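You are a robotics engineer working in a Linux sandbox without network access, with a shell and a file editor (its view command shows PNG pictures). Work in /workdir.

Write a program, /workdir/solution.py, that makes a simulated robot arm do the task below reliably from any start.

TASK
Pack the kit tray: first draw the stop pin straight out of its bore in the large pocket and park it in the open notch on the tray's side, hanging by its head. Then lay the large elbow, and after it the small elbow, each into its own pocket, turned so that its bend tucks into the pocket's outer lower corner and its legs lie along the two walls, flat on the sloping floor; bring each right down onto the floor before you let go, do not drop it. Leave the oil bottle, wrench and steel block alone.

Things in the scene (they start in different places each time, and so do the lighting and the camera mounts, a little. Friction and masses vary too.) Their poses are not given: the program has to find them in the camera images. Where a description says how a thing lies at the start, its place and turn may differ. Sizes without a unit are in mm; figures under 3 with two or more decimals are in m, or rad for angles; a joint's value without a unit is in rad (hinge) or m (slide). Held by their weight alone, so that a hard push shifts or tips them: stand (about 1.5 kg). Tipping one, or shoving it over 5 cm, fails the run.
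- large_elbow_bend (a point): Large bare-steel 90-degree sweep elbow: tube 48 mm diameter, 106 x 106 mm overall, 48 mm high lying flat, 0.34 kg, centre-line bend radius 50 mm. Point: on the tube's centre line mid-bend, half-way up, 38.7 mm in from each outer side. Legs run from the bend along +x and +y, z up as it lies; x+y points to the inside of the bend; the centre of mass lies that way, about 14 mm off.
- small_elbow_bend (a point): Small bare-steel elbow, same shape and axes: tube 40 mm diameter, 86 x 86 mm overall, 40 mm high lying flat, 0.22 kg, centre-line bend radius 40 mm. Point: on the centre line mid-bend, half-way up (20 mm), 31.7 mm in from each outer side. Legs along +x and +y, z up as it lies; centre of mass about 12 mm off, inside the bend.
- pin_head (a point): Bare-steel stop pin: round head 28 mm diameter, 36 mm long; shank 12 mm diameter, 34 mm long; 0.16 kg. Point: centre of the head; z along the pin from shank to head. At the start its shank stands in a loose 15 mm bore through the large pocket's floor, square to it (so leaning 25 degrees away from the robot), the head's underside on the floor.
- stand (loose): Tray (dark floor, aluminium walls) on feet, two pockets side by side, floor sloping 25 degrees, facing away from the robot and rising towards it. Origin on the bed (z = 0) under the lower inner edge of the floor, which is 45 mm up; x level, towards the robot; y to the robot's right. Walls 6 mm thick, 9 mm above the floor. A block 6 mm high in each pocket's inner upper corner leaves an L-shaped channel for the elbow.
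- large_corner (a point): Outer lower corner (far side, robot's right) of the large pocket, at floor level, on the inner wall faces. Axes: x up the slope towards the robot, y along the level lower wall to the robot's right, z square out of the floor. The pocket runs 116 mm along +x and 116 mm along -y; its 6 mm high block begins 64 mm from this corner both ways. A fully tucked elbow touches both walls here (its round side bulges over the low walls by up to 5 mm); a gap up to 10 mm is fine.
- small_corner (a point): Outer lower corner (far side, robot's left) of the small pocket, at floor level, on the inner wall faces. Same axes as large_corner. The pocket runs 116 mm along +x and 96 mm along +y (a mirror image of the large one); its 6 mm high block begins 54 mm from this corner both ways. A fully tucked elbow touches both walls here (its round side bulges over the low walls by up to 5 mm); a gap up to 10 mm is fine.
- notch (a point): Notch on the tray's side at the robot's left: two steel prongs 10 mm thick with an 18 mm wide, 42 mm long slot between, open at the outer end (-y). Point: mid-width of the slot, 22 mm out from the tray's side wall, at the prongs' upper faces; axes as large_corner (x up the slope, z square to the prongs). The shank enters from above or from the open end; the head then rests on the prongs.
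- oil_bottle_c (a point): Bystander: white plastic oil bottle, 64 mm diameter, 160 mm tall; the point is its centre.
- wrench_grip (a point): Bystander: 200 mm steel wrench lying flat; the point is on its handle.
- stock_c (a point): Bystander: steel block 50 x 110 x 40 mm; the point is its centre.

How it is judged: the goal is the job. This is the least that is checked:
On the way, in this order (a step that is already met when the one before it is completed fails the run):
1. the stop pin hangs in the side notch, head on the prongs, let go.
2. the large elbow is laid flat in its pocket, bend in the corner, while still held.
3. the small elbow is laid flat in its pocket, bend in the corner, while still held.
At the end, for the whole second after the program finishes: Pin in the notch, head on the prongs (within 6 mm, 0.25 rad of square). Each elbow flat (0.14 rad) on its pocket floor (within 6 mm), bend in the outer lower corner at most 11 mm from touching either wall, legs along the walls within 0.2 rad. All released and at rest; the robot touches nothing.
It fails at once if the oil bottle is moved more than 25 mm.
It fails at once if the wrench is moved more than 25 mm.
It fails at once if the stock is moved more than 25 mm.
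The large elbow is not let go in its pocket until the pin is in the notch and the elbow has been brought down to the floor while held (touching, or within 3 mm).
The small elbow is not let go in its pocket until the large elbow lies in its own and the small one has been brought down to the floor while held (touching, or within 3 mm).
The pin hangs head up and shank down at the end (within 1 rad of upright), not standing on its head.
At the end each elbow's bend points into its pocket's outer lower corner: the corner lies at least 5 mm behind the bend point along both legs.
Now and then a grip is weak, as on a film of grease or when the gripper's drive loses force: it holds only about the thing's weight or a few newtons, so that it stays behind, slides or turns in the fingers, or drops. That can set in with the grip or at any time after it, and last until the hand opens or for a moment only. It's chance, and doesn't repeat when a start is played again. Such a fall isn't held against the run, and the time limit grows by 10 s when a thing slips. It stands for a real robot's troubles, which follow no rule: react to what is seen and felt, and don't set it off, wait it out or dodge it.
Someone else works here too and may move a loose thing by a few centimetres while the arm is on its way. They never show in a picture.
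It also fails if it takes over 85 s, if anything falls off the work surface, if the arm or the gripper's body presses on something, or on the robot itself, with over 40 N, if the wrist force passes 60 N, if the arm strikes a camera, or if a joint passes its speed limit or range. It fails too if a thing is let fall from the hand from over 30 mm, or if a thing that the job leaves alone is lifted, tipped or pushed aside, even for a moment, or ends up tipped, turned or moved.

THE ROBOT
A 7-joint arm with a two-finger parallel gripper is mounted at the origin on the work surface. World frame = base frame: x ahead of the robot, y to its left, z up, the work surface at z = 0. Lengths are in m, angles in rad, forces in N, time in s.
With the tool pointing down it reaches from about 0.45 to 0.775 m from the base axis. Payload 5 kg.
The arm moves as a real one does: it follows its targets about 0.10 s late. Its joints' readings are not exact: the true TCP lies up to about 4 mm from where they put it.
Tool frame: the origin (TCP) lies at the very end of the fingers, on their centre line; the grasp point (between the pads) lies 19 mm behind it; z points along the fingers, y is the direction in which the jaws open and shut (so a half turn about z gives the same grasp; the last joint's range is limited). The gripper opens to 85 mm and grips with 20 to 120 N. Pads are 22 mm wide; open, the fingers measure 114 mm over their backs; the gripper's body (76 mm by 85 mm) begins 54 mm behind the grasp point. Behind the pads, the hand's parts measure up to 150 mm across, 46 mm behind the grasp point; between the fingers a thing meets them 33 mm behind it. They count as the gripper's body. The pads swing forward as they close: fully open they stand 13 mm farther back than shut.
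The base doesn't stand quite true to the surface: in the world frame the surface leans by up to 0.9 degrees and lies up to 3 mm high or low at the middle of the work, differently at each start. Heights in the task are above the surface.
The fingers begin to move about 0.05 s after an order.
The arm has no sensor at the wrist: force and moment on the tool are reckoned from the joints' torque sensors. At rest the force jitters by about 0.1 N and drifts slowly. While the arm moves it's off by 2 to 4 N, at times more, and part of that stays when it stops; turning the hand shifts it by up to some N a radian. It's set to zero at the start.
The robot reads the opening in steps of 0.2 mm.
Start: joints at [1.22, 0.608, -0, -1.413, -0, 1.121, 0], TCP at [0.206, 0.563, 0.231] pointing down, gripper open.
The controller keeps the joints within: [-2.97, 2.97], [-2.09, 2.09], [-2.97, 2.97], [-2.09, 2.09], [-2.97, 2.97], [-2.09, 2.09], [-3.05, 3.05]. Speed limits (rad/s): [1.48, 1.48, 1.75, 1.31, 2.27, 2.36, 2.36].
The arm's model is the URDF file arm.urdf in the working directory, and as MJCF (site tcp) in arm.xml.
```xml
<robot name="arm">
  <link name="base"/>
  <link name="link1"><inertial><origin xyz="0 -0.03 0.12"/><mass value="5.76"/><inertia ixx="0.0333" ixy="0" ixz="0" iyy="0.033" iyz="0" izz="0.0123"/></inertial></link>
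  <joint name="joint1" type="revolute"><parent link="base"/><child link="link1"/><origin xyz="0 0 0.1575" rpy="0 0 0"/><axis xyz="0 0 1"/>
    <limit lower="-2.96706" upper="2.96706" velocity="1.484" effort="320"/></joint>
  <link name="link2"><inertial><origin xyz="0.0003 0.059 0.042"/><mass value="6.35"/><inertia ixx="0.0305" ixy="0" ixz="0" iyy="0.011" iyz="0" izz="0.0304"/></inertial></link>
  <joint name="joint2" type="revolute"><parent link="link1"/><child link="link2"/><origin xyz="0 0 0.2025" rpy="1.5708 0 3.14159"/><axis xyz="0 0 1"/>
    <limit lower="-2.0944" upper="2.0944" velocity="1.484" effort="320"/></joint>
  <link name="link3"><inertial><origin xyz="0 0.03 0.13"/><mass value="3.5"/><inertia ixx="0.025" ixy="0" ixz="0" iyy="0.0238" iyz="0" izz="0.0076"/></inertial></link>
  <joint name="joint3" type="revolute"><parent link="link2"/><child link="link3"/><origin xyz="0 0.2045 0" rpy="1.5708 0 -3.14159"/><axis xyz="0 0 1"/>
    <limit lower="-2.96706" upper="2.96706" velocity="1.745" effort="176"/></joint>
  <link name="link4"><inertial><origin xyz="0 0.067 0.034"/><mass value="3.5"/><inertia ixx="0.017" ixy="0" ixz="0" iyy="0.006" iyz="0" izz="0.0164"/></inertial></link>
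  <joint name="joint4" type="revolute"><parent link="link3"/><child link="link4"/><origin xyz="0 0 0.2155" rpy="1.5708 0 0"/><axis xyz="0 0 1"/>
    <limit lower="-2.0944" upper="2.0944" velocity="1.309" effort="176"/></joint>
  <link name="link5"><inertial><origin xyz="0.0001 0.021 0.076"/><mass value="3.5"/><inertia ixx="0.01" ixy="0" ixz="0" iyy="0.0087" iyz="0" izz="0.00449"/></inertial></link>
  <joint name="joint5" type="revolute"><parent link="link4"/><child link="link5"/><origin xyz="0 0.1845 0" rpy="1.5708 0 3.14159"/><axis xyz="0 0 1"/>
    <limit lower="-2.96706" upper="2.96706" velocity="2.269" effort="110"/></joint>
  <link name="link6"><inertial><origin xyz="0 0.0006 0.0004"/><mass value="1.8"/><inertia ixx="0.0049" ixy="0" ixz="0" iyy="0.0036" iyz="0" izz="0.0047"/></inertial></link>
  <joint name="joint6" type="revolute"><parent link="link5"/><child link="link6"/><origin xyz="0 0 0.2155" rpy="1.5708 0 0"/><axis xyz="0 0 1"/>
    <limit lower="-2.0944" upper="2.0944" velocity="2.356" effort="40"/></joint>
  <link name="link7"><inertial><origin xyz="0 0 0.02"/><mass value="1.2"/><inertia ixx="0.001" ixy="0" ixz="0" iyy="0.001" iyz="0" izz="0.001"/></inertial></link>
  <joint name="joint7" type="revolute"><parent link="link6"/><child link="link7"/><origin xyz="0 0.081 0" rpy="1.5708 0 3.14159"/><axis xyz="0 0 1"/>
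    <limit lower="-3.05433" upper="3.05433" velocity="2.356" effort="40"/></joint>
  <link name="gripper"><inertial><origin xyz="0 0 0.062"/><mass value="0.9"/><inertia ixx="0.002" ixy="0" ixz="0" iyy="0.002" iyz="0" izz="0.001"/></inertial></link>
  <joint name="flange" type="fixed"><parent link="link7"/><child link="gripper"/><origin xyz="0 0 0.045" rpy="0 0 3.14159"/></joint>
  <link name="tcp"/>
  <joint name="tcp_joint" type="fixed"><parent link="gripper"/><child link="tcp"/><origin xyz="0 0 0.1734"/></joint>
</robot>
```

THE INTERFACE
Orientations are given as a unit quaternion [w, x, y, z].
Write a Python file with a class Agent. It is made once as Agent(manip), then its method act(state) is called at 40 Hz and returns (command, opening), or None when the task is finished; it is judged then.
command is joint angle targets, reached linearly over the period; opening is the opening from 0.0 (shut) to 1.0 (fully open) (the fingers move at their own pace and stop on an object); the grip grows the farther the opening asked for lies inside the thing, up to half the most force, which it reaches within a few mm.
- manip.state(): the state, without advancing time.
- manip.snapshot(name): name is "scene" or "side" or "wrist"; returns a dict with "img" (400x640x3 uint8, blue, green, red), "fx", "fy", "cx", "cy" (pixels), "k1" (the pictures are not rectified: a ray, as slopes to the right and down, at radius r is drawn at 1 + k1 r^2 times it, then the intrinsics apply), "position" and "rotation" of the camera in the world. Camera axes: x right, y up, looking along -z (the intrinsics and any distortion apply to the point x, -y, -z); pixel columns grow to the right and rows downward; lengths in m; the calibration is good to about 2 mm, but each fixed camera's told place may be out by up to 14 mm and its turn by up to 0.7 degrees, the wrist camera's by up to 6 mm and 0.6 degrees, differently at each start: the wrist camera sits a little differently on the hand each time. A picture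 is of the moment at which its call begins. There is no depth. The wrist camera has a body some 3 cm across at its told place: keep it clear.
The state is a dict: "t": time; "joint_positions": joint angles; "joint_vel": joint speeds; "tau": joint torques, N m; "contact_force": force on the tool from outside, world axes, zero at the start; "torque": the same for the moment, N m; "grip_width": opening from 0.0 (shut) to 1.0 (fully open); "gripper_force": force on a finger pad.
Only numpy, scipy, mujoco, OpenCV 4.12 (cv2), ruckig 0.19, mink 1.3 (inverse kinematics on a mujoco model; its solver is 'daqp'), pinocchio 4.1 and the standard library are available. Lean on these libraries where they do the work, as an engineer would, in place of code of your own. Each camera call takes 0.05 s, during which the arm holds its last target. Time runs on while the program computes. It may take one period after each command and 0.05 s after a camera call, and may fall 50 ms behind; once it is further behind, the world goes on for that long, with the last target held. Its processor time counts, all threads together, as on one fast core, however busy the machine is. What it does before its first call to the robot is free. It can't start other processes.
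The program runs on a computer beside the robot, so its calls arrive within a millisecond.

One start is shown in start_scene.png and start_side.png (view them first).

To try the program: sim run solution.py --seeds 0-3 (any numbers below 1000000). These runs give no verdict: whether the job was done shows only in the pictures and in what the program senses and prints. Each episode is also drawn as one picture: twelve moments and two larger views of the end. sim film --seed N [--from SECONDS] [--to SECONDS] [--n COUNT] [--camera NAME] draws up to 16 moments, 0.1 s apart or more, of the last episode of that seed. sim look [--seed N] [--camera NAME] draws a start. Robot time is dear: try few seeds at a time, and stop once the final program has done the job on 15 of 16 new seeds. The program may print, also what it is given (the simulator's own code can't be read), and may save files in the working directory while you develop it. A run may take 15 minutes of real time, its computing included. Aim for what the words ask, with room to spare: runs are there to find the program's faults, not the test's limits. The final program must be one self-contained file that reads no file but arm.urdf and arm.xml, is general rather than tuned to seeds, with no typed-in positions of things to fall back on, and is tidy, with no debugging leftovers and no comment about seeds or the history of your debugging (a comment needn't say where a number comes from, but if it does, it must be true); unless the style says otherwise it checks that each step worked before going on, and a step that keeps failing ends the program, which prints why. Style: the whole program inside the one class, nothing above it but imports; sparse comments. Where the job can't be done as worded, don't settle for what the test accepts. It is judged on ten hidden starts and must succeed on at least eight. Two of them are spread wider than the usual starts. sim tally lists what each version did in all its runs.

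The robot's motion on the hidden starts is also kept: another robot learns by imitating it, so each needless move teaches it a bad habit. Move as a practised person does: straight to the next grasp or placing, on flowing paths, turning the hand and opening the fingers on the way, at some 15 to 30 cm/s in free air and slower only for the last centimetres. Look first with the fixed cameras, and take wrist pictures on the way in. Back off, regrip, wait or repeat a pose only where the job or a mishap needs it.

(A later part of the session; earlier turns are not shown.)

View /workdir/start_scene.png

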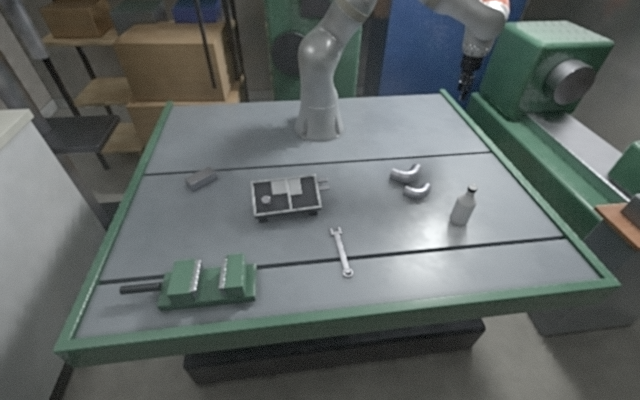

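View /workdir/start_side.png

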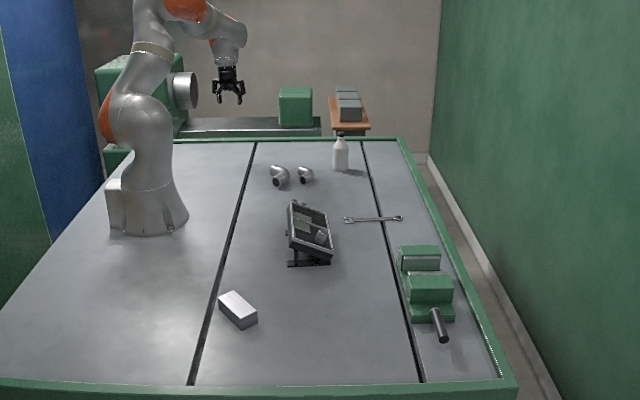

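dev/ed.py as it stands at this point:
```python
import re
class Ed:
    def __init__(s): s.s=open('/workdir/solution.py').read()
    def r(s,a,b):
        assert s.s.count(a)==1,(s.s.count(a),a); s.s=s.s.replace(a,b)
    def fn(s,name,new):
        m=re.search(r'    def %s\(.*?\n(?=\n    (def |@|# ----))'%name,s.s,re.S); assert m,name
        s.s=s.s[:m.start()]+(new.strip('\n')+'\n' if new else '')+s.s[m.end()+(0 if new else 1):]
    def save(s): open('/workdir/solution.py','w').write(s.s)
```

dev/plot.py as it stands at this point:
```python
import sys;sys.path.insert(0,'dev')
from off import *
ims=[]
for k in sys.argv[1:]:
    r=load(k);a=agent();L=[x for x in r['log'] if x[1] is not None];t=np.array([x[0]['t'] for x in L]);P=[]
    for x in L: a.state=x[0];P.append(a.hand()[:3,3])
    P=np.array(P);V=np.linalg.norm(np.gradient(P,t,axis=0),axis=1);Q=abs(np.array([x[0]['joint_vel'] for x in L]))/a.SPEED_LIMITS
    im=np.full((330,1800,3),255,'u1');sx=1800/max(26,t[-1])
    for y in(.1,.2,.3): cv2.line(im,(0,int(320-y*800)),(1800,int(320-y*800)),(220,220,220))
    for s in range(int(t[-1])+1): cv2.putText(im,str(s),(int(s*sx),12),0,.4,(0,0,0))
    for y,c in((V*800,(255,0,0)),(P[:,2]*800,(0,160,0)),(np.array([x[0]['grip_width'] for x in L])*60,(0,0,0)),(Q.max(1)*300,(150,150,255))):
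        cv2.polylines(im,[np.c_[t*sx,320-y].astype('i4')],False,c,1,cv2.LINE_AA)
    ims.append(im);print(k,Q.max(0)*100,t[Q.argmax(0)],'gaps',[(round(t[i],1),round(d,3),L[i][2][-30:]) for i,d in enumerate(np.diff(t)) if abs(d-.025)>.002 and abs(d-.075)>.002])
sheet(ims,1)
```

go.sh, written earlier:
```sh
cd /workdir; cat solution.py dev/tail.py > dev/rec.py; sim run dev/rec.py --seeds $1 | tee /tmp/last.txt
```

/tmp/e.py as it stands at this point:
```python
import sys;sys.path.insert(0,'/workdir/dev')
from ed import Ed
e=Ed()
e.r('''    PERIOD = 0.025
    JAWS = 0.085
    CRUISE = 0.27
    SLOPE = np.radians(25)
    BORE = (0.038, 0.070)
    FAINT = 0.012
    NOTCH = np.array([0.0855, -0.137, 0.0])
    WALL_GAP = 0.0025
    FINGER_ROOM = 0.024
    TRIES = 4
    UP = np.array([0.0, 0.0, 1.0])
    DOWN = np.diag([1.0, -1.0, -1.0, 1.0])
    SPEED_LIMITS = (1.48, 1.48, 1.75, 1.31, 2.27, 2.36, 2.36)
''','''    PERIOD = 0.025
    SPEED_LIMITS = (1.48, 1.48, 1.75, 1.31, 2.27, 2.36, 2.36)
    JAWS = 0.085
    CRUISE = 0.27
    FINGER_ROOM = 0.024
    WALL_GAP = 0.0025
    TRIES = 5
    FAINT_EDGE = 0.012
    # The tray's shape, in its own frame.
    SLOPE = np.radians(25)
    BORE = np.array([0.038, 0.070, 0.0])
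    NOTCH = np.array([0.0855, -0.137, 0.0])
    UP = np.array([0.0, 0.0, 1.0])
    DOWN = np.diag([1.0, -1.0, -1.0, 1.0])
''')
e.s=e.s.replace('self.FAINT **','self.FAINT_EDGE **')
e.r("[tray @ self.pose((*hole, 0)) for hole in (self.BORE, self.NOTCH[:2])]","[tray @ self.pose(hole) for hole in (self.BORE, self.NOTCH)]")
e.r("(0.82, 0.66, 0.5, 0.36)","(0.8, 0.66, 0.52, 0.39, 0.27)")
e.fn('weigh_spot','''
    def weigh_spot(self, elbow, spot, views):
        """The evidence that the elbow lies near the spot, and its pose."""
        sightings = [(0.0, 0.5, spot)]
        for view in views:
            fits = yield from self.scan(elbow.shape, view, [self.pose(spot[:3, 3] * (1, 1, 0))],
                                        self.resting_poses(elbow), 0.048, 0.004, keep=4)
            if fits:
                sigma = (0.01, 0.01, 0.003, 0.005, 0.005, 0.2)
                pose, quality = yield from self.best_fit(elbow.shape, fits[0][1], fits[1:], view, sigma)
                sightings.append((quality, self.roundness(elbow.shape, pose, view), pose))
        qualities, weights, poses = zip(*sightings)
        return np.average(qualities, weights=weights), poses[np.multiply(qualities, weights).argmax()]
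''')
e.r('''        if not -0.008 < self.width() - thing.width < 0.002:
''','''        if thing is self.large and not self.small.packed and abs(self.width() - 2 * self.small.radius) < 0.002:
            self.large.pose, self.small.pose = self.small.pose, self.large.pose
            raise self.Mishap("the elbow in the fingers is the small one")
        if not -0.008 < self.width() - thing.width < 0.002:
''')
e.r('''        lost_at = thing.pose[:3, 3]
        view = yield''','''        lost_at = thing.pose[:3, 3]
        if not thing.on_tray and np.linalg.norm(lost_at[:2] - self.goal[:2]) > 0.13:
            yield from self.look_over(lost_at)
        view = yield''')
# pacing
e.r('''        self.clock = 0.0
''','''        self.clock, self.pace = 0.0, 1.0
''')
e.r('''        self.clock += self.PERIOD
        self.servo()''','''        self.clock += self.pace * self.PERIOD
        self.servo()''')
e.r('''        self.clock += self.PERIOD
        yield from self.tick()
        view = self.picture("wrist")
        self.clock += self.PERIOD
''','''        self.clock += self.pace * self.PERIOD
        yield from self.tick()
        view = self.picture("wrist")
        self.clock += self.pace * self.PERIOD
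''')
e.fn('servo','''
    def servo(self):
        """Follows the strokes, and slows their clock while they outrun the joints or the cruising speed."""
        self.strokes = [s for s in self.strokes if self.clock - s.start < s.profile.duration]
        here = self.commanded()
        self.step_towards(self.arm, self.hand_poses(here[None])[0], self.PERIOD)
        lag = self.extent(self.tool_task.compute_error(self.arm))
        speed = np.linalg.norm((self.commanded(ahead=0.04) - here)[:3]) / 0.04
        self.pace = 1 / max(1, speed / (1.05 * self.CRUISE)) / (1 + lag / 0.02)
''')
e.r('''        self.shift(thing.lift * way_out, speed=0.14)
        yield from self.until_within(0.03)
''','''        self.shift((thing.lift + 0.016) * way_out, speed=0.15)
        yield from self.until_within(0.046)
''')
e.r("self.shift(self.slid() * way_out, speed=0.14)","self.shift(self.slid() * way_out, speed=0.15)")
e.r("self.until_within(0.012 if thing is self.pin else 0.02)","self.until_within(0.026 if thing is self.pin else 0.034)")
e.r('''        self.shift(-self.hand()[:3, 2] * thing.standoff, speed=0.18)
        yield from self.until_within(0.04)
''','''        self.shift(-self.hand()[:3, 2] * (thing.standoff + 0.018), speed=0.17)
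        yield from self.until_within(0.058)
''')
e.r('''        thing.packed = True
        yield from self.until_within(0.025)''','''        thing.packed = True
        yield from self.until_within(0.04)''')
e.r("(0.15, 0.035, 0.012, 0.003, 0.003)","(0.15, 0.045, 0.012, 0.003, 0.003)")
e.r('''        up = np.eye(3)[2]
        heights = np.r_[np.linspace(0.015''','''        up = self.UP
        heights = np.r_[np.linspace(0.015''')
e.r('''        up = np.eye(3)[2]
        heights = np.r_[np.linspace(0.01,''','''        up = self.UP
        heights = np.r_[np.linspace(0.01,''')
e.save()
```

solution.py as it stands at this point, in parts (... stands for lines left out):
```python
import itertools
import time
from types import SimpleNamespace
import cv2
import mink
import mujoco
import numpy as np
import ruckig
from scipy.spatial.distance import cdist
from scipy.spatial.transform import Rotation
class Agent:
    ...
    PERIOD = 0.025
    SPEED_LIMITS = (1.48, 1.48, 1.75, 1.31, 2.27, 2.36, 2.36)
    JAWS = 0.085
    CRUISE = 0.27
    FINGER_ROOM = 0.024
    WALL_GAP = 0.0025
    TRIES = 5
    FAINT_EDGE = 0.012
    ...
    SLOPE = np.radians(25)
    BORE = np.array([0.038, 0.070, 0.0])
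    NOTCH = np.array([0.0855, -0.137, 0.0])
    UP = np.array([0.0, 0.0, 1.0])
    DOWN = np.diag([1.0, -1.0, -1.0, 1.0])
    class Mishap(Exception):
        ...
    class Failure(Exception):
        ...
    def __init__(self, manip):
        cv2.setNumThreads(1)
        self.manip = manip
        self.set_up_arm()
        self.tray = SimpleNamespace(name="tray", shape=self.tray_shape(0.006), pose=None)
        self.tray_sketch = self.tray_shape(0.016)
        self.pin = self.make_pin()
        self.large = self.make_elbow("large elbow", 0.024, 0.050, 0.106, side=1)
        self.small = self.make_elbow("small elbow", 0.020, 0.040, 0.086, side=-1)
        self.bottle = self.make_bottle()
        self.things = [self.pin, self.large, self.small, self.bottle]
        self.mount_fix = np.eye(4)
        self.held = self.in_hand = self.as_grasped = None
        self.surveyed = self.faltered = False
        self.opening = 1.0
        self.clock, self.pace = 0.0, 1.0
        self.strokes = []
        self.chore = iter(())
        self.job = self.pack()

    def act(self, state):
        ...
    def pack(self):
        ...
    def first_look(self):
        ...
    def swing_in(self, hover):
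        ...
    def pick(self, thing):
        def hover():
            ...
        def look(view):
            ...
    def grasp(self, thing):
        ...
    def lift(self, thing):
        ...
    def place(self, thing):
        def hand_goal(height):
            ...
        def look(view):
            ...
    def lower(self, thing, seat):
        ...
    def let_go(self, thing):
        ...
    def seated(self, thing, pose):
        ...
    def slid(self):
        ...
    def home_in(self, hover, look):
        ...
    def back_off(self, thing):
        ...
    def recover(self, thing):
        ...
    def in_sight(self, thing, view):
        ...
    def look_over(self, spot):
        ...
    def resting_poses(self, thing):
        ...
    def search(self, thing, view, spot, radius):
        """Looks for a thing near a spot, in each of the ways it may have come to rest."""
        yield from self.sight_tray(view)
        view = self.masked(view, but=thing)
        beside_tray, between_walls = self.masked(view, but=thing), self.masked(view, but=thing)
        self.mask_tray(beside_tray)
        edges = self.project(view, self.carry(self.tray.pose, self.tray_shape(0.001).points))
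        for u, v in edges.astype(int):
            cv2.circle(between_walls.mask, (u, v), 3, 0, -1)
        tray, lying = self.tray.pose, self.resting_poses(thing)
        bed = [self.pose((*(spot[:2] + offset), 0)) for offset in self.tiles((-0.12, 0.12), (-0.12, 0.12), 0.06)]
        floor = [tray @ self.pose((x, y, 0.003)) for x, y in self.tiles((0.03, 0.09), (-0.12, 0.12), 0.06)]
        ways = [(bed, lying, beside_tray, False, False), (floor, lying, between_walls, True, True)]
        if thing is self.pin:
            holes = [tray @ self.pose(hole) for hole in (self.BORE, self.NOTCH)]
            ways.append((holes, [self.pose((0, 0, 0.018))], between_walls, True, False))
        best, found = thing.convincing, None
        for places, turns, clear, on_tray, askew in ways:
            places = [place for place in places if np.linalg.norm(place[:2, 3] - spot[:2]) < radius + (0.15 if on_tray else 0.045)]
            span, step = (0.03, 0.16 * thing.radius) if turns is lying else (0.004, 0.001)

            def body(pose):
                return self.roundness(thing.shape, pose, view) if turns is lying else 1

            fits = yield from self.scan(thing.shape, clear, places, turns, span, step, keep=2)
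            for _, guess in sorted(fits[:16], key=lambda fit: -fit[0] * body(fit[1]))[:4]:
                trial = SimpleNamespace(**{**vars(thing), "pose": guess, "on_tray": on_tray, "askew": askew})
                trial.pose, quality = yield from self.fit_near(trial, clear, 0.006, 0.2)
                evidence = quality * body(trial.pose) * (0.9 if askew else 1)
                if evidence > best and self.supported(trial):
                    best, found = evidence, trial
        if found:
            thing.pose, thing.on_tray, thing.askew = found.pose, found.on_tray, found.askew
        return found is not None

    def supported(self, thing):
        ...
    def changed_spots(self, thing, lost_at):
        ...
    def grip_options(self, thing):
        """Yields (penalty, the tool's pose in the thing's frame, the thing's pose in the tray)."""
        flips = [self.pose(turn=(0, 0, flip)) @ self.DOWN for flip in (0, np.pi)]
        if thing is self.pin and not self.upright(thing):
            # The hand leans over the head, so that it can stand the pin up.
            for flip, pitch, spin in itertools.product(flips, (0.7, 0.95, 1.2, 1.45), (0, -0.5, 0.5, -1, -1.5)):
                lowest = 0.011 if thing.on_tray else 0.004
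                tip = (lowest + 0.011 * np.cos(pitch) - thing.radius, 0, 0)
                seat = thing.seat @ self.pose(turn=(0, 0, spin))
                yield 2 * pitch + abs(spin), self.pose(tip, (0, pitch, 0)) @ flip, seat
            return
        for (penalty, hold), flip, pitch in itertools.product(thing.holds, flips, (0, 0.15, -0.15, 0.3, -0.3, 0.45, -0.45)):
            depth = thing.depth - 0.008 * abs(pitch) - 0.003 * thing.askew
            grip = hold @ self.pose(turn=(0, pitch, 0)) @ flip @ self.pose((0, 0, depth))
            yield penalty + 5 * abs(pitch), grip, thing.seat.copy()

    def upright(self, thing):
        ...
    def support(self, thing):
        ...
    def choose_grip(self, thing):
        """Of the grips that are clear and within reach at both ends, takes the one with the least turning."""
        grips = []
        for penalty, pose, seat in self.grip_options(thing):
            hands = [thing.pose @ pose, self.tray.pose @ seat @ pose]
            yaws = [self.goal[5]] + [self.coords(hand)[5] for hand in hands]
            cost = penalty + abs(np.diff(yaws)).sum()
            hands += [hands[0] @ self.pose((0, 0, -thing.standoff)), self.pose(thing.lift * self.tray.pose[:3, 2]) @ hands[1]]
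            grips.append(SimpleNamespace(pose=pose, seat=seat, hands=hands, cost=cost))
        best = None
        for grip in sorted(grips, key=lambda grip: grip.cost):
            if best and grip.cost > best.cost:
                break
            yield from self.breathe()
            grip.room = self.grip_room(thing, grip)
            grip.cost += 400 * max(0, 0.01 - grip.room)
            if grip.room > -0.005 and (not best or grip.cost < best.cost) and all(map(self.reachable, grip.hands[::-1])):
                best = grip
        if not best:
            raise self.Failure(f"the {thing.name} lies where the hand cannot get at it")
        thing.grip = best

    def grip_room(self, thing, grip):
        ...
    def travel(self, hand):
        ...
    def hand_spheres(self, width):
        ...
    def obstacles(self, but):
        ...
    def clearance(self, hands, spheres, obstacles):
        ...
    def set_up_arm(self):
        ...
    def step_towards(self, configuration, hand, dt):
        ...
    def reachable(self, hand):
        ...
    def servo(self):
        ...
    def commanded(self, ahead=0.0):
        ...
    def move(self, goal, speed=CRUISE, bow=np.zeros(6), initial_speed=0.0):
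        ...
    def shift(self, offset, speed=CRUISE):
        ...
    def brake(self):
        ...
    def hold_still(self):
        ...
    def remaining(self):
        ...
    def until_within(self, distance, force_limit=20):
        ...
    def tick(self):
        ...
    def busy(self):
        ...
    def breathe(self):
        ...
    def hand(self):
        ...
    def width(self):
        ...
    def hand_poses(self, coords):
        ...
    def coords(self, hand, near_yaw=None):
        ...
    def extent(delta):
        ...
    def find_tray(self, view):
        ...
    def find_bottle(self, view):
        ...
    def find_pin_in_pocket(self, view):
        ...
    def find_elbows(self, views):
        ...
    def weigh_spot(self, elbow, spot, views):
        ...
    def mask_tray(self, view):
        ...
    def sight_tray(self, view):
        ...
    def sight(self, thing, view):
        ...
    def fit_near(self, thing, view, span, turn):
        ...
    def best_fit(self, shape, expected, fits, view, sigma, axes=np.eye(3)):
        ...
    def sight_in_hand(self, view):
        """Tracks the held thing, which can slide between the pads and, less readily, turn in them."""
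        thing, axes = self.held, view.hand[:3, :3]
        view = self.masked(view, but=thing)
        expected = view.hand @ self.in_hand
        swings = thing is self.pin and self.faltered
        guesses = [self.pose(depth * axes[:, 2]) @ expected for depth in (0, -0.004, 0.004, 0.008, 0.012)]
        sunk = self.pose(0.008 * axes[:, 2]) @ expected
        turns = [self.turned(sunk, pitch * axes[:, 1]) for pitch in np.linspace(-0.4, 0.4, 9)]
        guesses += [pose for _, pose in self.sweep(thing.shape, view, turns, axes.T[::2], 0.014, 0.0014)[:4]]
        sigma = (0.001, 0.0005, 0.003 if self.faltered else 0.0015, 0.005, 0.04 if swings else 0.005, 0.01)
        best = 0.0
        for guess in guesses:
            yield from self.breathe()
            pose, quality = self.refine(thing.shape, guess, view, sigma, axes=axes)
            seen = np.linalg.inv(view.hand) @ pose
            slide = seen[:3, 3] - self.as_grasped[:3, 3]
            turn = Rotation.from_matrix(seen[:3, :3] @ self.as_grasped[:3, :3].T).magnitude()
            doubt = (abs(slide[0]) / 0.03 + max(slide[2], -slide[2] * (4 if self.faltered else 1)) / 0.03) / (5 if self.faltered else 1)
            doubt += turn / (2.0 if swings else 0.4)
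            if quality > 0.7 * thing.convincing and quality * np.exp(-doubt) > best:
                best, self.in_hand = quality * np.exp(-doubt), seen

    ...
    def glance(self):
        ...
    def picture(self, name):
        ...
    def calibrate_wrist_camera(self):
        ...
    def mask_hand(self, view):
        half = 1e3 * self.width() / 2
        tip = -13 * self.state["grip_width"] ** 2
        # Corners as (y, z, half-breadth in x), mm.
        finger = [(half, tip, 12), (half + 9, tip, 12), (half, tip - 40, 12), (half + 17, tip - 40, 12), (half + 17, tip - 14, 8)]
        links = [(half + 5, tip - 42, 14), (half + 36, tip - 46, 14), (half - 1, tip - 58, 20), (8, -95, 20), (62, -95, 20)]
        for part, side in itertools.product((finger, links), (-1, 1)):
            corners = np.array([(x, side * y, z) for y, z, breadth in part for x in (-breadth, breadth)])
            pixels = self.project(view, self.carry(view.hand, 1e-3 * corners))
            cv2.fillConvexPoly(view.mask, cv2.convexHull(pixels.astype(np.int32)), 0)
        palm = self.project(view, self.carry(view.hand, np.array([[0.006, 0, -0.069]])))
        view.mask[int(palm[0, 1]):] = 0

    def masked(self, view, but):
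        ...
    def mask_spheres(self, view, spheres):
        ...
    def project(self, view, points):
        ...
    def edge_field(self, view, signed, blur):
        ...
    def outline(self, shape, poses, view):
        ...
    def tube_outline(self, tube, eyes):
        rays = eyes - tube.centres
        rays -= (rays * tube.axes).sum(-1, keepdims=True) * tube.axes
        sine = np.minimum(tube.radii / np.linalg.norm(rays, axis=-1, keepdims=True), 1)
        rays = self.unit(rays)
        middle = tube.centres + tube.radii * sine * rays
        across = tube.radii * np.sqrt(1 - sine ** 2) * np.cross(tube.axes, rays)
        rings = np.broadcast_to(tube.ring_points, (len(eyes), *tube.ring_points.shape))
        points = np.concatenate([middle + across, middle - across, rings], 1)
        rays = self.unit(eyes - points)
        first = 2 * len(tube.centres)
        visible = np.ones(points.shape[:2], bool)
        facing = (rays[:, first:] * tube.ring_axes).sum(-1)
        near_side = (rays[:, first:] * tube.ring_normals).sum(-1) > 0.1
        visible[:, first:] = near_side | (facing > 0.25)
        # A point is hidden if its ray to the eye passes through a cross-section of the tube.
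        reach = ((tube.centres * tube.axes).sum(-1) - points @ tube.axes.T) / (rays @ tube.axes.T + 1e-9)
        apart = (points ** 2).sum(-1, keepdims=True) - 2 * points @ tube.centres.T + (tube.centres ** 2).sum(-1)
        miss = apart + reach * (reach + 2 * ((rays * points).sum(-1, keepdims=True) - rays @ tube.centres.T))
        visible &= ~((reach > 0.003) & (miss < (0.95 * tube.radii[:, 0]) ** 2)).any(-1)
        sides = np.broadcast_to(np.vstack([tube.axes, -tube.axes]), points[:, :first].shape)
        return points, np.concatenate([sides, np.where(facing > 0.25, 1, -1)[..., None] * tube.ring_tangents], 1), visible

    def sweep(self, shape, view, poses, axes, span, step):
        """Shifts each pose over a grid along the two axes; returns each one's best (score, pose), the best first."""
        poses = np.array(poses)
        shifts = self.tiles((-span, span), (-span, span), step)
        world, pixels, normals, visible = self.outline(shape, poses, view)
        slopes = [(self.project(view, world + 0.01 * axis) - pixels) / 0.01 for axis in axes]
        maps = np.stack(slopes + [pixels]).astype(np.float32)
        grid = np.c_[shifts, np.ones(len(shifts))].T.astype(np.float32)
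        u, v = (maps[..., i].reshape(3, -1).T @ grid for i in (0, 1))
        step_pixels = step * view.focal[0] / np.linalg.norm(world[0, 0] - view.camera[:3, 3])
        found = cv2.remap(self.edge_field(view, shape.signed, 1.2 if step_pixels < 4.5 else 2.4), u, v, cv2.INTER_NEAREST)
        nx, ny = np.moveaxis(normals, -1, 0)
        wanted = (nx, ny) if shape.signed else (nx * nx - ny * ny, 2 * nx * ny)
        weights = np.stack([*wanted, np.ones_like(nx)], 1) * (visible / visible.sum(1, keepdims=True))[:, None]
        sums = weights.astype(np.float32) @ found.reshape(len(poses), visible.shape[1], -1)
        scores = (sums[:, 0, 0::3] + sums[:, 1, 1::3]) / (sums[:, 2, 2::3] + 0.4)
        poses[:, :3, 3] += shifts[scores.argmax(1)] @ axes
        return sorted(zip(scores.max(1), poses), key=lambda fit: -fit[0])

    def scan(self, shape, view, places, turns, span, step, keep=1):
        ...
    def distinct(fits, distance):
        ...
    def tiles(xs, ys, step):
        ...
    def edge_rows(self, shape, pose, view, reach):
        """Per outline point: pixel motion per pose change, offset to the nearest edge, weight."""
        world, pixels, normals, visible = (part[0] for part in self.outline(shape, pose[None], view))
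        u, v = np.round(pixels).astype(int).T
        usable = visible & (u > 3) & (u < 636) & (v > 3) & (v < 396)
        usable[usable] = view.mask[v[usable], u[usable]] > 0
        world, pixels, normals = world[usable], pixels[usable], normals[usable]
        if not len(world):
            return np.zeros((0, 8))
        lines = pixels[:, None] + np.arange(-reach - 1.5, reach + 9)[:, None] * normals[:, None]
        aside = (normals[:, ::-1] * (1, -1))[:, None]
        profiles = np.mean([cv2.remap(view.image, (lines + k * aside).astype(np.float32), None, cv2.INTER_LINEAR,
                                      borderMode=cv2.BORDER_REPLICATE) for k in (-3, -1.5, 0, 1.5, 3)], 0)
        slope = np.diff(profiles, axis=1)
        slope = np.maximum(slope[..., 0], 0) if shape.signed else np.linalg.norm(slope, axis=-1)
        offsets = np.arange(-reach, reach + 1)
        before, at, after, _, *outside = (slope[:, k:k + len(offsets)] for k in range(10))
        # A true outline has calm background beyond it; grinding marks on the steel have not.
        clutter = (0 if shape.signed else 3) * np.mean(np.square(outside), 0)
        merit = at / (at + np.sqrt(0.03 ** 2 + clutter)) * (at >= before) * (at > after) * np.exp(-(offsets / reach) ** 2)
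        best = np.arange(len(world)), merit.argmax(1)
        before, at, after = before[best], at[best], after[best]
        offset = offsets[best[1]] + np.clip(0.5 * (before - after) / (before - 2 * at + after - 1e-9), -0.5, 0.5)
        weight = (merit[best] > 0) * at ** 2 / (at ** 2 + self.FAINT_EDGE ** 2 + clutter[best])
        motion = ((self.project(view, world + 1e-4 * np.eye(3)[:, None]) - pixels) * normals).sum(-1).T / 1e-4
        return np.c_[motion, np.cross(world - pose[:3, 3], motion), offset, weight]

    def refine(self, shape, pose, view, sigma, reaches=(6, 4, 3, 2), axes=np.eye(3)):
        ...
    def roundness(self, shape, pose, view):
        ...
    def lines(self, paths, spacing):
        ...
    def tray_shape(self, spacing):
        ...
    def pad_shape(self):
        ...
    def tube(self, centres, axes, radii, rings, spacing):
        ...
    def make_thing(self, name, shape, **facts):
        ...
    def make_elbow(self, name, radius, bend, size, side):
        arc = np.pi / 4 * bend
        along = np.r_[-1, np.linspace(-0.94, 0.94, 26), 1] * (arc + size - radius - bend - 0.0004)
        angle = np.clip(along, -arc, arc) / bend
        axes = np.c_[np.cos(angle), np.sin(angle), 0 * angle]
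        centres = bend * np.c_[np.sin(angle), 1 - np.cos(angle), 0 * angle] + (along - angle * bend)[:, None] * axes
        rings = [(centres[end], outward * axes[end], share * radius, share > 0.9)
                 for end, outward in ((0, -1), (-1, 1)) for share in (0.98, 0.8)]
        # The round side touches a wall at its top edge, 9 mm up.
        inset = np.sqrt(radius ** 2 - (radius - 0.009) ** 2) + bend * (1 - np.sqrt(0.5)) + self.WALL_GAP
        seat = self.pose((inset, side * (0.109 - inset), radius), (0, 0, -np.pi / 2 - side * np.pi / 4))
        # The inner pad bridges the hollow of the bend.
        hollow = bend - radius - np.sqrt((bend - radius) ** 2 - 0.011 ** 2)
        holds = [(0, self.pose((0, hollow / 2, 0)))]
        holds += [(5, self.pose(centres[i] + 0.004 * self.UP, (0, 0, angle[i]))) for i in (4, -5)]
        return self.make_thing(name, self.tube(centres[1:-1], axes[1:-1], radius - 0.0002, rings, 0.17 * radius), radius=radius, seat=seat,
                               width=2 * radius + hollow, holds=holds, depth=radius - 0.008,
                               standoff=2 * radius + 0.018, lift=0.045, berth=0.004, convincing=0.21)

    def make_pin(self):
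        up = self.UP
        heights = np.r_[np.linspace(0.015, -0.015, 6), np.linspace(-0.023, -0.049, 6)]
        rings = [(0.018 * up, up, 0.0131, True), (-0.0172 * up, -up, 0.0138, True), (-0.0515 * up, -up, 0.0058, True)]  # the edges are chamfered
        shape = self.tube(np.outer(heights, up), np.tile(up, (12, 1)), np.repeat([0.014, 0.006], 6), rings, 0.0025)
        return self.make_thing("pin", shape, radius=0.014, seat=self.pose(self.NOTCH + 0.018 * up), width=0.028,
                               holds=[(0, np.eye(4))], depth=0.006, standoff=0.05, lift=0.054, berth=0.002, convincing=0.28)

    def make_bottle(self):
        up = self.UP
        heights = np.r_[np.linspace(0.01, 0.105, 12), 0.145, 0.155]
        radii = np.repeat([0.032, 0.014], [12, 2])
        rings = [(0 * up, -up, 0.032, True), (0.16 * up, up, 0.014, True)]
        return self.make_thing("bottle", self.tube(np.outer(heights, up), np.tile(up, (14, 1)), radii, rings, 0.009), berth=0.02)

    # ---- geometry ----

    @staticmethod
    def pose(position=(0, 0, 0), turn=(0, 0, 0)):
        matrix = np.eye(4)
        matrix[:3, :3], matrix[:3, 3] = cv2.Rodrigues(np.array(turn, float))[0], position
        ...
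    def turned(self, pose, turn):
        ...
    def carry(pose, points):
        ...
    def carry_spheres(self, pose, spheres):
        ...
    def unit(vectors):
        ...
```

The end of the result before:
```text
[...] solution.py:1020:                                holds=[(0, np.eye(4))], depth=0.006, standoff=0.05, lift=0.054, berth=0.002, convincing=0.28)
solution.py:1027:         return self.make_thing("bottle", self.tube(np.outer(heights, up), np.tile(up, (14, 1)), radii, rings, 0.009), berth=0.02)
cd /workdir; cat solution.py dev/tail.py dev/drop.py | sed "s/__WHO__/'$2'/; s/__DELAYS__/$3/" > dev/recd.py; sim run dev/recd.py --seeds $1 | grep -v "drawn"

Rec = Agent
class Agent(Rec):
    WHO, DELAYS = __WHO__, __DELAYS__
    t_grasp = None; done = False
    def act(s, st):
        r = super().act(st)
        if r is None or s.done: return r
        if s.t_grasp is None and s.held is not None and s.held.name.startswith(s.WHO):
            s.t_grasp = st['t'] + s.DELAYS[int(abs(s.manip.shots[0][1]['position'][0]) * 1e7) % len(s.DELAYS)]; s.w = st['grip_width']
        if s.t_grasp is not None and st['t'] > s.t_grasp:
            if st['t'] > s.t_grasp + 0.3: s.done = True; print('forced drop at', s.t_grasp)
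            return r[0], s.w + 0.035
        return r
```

```bash
cd /workdir/dev && cat > /tmp/e.py <<'E'
import sys;sys.path.insert(0,'/workdir/dev')
from ed import Ed
e=Ed()
e.r('''            places = [place for place in places if np.linalg.norm(place[:2, 3] - spot[:2]) < radius + (0.15 if on_tray else 0.045)]
''','''            reach = radius + (0.15 if on_tray else 0.045)
            places = [place for place in places if np.linalg.norm(place[:2, 3] - spot[:2]) < reach]
''')
e.r('''        for (penalty, hold), flip, pitch in itertools.product(thing.holds, flips, (0, 0.15, -0.15, 0.3, -0.3, 0.45, -0.45)):
''','''        pitches = (0, 0.15, -0.15, 0.3, -0.3, 0.45, -0.45)
        for (penalty, hold), flip, pitch in itertools.product(thing.holds, flips, pitches):
''')
e.r('''            hands += [hands[0] @ self.pose((0, 0, -thing.standoff)), self.pose(thing.lift * self.tray.pose[:3, 2]) @ hands[1]]
''','''            hands += [hands[0] @ self.pose((0, 0, -thing.standoff)),
                      self.pose(thing.lift * self.tray.pose[:3, 2]) @ hands[1]]
''')
e.r('''            if grip.room > -0.005 and (not best or grip.cost < best.cost) and all(map(self.reachable, grip.hands[::-1])):
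''','''            better = not best or grip.cost < best.cost
            if better and grip.room > -0.005 and all(map(self.reachable, grip.hands[::-1])):
''')
e.r('''            doubt = (abs(slide[0]) / 0.03 + max(slide[2], -slide[2] * (4 if self.faltered else 1)) / 0.03) / (5 if self.faltered else 1)
            doubt += turn''','''            doubt = abs(slide[0]) + max(slide[2], -slide[2] * (4 if self.faltered else 1))
            doubt = doubt / (0.15 if self.faltered else 0.03) + turn''')
e.r('''        finger = [(half, tip, 12), (half + 9, tip, 12), (half, tip - 40, 12), (half + 17, tip - 40, 12), (half + 17, tip - 14, 8)]
        links = [(half + 5, tip - 42, 14), (half + 36, tip - 46, 14), (half - 1, tip - 58, 20), (8, -95, 20), (62, -95, 20)]
''','''        finger = [(half, tip, 12), (half + 9, tip, 12), (half, tip - 40, 12),
                  (half + 17, tip - 40, 12), (half + 17, tip - 14, 8)]
        links = [(half + 5, tip - 42, 14), (half + 36, tip - 46, 14), (half - 1, tip - 58, 20),
                 (8, -95, 20), (62, -95, 20)]
''')
e.r('''        return points, np.concatenate([sides, np.where(facing > 0.25, 1, -1)[..., None] * tube.ring_tangents], 1), visible
''','''        ring_tangents = np.where(facing > 0.25, 1, -1)[..., None] * tube.ring_tangents
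        return points, np.concatenate([sides, ring_tangents], 1), visible
''')
e.r('''        found = cv2.remap(self.edge_field(view, shape.signed, 1.2 if step_pixels < 4.5 else 2.4), u, v, cv2.INTER_NEAREST)
''','''        field = self.edge_field(view, shape.signed, 1.2 if step_pixels < 4.5 else 2.4)
        found = cv2.remap(field, u, v, cv2.INTER_NEAREST)
''')
e.r('''        merit = at / (at + np.sqrt(0.03 ** 2 + clutter)) * (at >= before) * (at > after) * np.exp(-(offsets / reach) ** 2)
''','''        peak = (at >= before) & (at > after)
        merit = peak * at / (at + np.sqrt(0.03 ** 2 + clutter)) * np.exp(-(offsets / reach) ** 2)
''')
e.r('''        return self.make_thing(name, self.tube(centres[1:-1], axes[1:-1], radius - 0.0002, rings, 0.17 * radius), radius=radius, seat=seat,
                               width=2 * radius + hollow, holds=holds, depth=radius - 0.008,
                               standoff=2 * radius + 0.018, lift=0.045, berth=0.004, convincing=0.21)
''','''        shape = self.tube(centres[1:-1], axes[1:-1], radius - 0.0002, rings, 0.17 * radius)
        return self.make_thing(
            name, shape, radius=radius, seat=seat, width=2 * radius + hollow, holds=holds, depth=radius - 0.008,
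            standoff=2 * radius + 0.018, lift=0.045, berth=0.004, convincing=0.21)
''')
e.fn('make_pin','''
    def make_pin(self):
        heights = np.r_[np.linspace(0.015, -0.015, 6), np.linspace(-0.023, -0.049, 6)]
        radii = np.repeat([0.014, 0.006], 6)
        chamfered_rims = ((0.018, 0.0131), (-0.0172, 0.0138), (-0.0515, 0.0058))
        rings = [(z * self.UP, np.sign(z) * self.UP, radius, True) for z, radius in chamfered_rims]
        shape = self.tube(np.outer(heights, self.UP), np.tile(self.UP, (12, 1)), radii, rings, 0.0025)
        return self.make_thing(
            "pin", shape, radius=0.014, seat=self.pose(self.NOTCH + 0.018 * self.UP), width=0.028,
            holds=[(0, np.eye(4))], depth=0.006, standoff=0.05, lift=0.054, berth=0.002, convincing=0.28)
''')
e.fn('make_bottle','''
    def make_bottle(self):
        heights = np.r_[np.linspace(0.01, 0.105, 12), 0.145, 0.155]
        radii = np.repeat([0.032, 0.014], [12, 2])
        rings = [(np.zeros(3), -self.UP, 0.032, True), (0.16 * self.UP, self.UP, 0.014, True)]
        shape = self.tube(np.outer(heights, self.UP), np.tile(self.UP, (14, 1)), radii, rings, 0.009)
        return self.make_thing("bottle", shape, berth=0.02)
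''')
e.save()
E
python /tmp/e.py; cd ..; awk 'length>120{print FILENAME":"NR": "$0}' solution.py; bash dev/go.sh 24-29
```

```text
seed 24: ran (22.39 s, 0.27 s of it while the program computed)
  peaks (forces smoothed over 0.04 s; joint_speed as a share of its limit): {'wrist_N': 25.11, 'joint_speed': 0.63}; upsets: ['large_elbow was moved 35 mm at 2.2 s']
  printed:
       grip pin room 29 at [ 0.  0. -6.] pitch 0 thing [ 514.7 -213.3   76.5]
       evidence t=8.1 [(28, 's', 53, 12), (27, 'l', 54, 14), (26, 'l', 38, 20), (23, 's', 39, 21), (23, 'l', 41, 21), (22, 's', 39, 21), (13, 'l', 36, 27)]
       grip large elbow room 25 at [  0.    1.2 -16. ] pitch 0 thing [381.2 204.7  23. ]
       grip small elbow room 25 at [  0.    1.6 -12. ] pitch 0 thing [535.2 128.9  19.4]
    The tray is packed.
    key 13541596
seed 25: ran (24.92 s, 0.05 s of it while the program computed)
  peaks (forces smoothed over 0.04 s; joint_speed as a share of its limit): {'wrist_N': 23.06, 'joint_speed': 0.8}
  printed:
       grip pin room 29 at [ 0.  0. -6.] pitch 0 thing [ 558.1 -319.7   77.4]
       evidence t=7.8 [(49, 's', 51, 10), (47, 'l', 38, 24), (25, 's', 38, 23), (24, 's', 36, 26), (24, 'l', 52, 12), (15, 's', 73, -1), (12, 's', 65, 41)]
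       grip large elbow room 25 at [  0.    1.2 -16. ] pitch 0 thing [385.9 245.8  24.2]
       grip small elbow room 25 at [  0.    1.6 -12. ] pitch 0 thing [518.9 107.7  17.5]
    The tray is packed.
    key 13622930
seed 26: ran (24.87 s, 0.05 s of it while the program computed)
  peaks (forces smoothed over 0.04 s; joint_speed as a share of its limit): {'wrist_N': 20.79, 'joint_speed': 0.8}
  printed:
       grip pin room 29 at [ 0.  0. -6.] pitch 0 thing [ 621.1 -182.    78.2]
       evidence t=7.3 [(33, 'l', 52, 4), (31, 's', 42, 35), (22, 's', 55, 3), (21, 's', 52, 6), (21, 'l', 43, 36), (20, 'l', 54, 3), (14, 's', 49, -1)]
       grip large elbow room 21 at [-43.4  22.7 -12. ] pitch 0 thing [527.2  49.9  22.1]
       grip small elbow room 25 at [  0.    1.6 -12. ] pitch 0 thing [424.8 353.   17.2]
    The tray is packed.
    key 13608371
seed 27: ran (23.25 s, 0.23 s of it while the program computed)
  peaks (forces smoothed over 0.04 s; joint_speed as a share of its limit): {'wrist_N': 22.28, 'joint_speed': 0.47}; upsets: ['large_elbow was moved 32 mm at 2.2 s']
  printed:
       grip pin room 29 at [ 0.  0. -6.] pitch 0 thing [ 476.3 -180.5   79.9]
       evidence t=7.1 [(34, 's', 47, 38), (34, 'l', 47, 17), (22, 's', 45, 19), (19, 'l', 46, 39), (5, 'l', 43, -2), (5, 'l', 31, 2), (4, 's', 68, 45)]
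       grip large elbow room 25 at [  0.    1.2 -16. ] pitch 0 thing [470.4 176.2  26.1]
       grip small elbow room 25 at [  0.    1.6 -12. ] pitch 0 thing [470.4 386.5  18.4]
    The tray is packed.
    key 13615895
seed 28: ran (27.31 s, 0.06 s of it while the program computed)
  peaks (forces smoothed over 0.04 s; joint_speed as a share of its limit): {'wrist_N': 12.73, 'joint_speed': 0.79}
  printed:
       grip pin room 29 at [ 0.  0. -6.] pitch 0 thing [ 525.1 -296.5   78.2]
       evidence t=7.2 [(32, 's', 53, 31), (32, 'l', 64, 10), (31, 'l', 64, 10), (23, 'l', 54, 31), (22, 's', 62, 10), (21, 's', 63, 11), (10, 'l', 80, 14)]
       grip large elbow room 25 at [  0.    1.2 -16. ] pitch 0 thing [649.  106.3  26.4]
       grip small elbow room 25 at [  0.    1.6 -12. ] pitch 0 thing [531.7 311.6  19.3]
    19.0 s, small elbow: it slipped out of the fingers.
       grip small elbow room 25 at [  0.    1.6 -12. ] pitch 0 thing [527.4 311.2  21.4]
    The tray is packed.
    key 13388860
seed 29: ran (21.75 s, 0.05 s of it while the program computed)
  peaks (forces smoothed over 0.04 s; joint_speed as a share of its limit): {'wrist_N': 18.61, 'joint_speed': 0.74}
  printed:
       grip pin room 29 at [ 0.  0. -6.] pitch 0 thing [ 558.9 -151.6   78.2]
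       evidence t=8.0 [(30, 'l', 60, 24), (29, 's', 47, 23), (22, 'l', 49, 22), (20, 's', 60, 25), (18, 's', 47, 3), (18, 's', 42, 2), (17, 'l', 53, 1)]
       grip large elbow room 17 at [  0.    1.2 -16. ] pitch 0 thing [603.6 240.2  24.4]
       grip small elbow room 25 at [  0.    1.6 -12. ] pitch 0 thing [479.1 231.1  14.9]
    The tray is packed.
    key 13825878
seed 24 drawn, picture: /workdir/pics/film_68_24.png
seed 25 drawn, picture: /workdir/pics/film_68_25.png
seed 26 drawn, picture: /workdir/pics/film_68_26.png
seed 27 drawn, picture: /workdir/pics/film_68_27.png
seed 28 drawn, picture: /workdir/pics/film_68_28.png
seed 29 drawn, picture: /workdir/pics/film_68_29.png
6 run
```

```bash
cd /workdir/dev && export OPENBLAS_NUM_THREADS=1; python plot.py 13541596 13608371 13615895 13388860
```

View /tmp/z.png

View /workdir/pics/film_68_24.png

```text
13541596 [42.  38.9 13.6 60.4  9.5 39.6 58.2] [ 9.7 13.1 16.3 13.1 16.2 18.5 16.6] gaps [(np.float64(0.0), np.float64(0.125), 'st_look/find_tray/scan/breathe'), (np.float64(7.1), np.float64(0.083), 'place/lower/tick'), (np.float64(16.2), np.float64(0.083), 'near/best_fit/best_fit/breathe')]
13608371 [35.2 43.5 13.1 80.   9.4 56.2 58.6] [16.8 12.6  9.4  9.4  9.5  9.4  9.4] gaps [(np.float64(0.0), np.float64(0.125), 'st_look/find_tray/scan/breathe')]
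13615895 [41.3 31.9  1.1 40.1  9.7 41.6 44.3] [ 9.3 12.5  9.4 12.5  9.5  9.2 11.3] gaps [(np.float64(0.0), np.float64(0.125), 'st_look/find_tray/scan/breathe'), (np.float64(5.5), np.float64(0.083), 'lace/home_in/until_within/tick'), (np.float64(6.4), np.float64(0.083), 'lace/home_in/until_within/tick'), (np.float64(6.9), np.float64(0.083), 'place/lower/tick')]
13388860 [46.9 32.2 33.9 64.8 20.5 28.1 79. ] [ 9.5  4.4  9.5 15.5  9.5  9.7  9.7] gaps [(np.float64(0.0), np.float64(0.125), 'st_look/find_tray/scan/breathe'), (np.float64(5.9), np.float64(0.083), 'lace/home_in/until_within/tick')]
```

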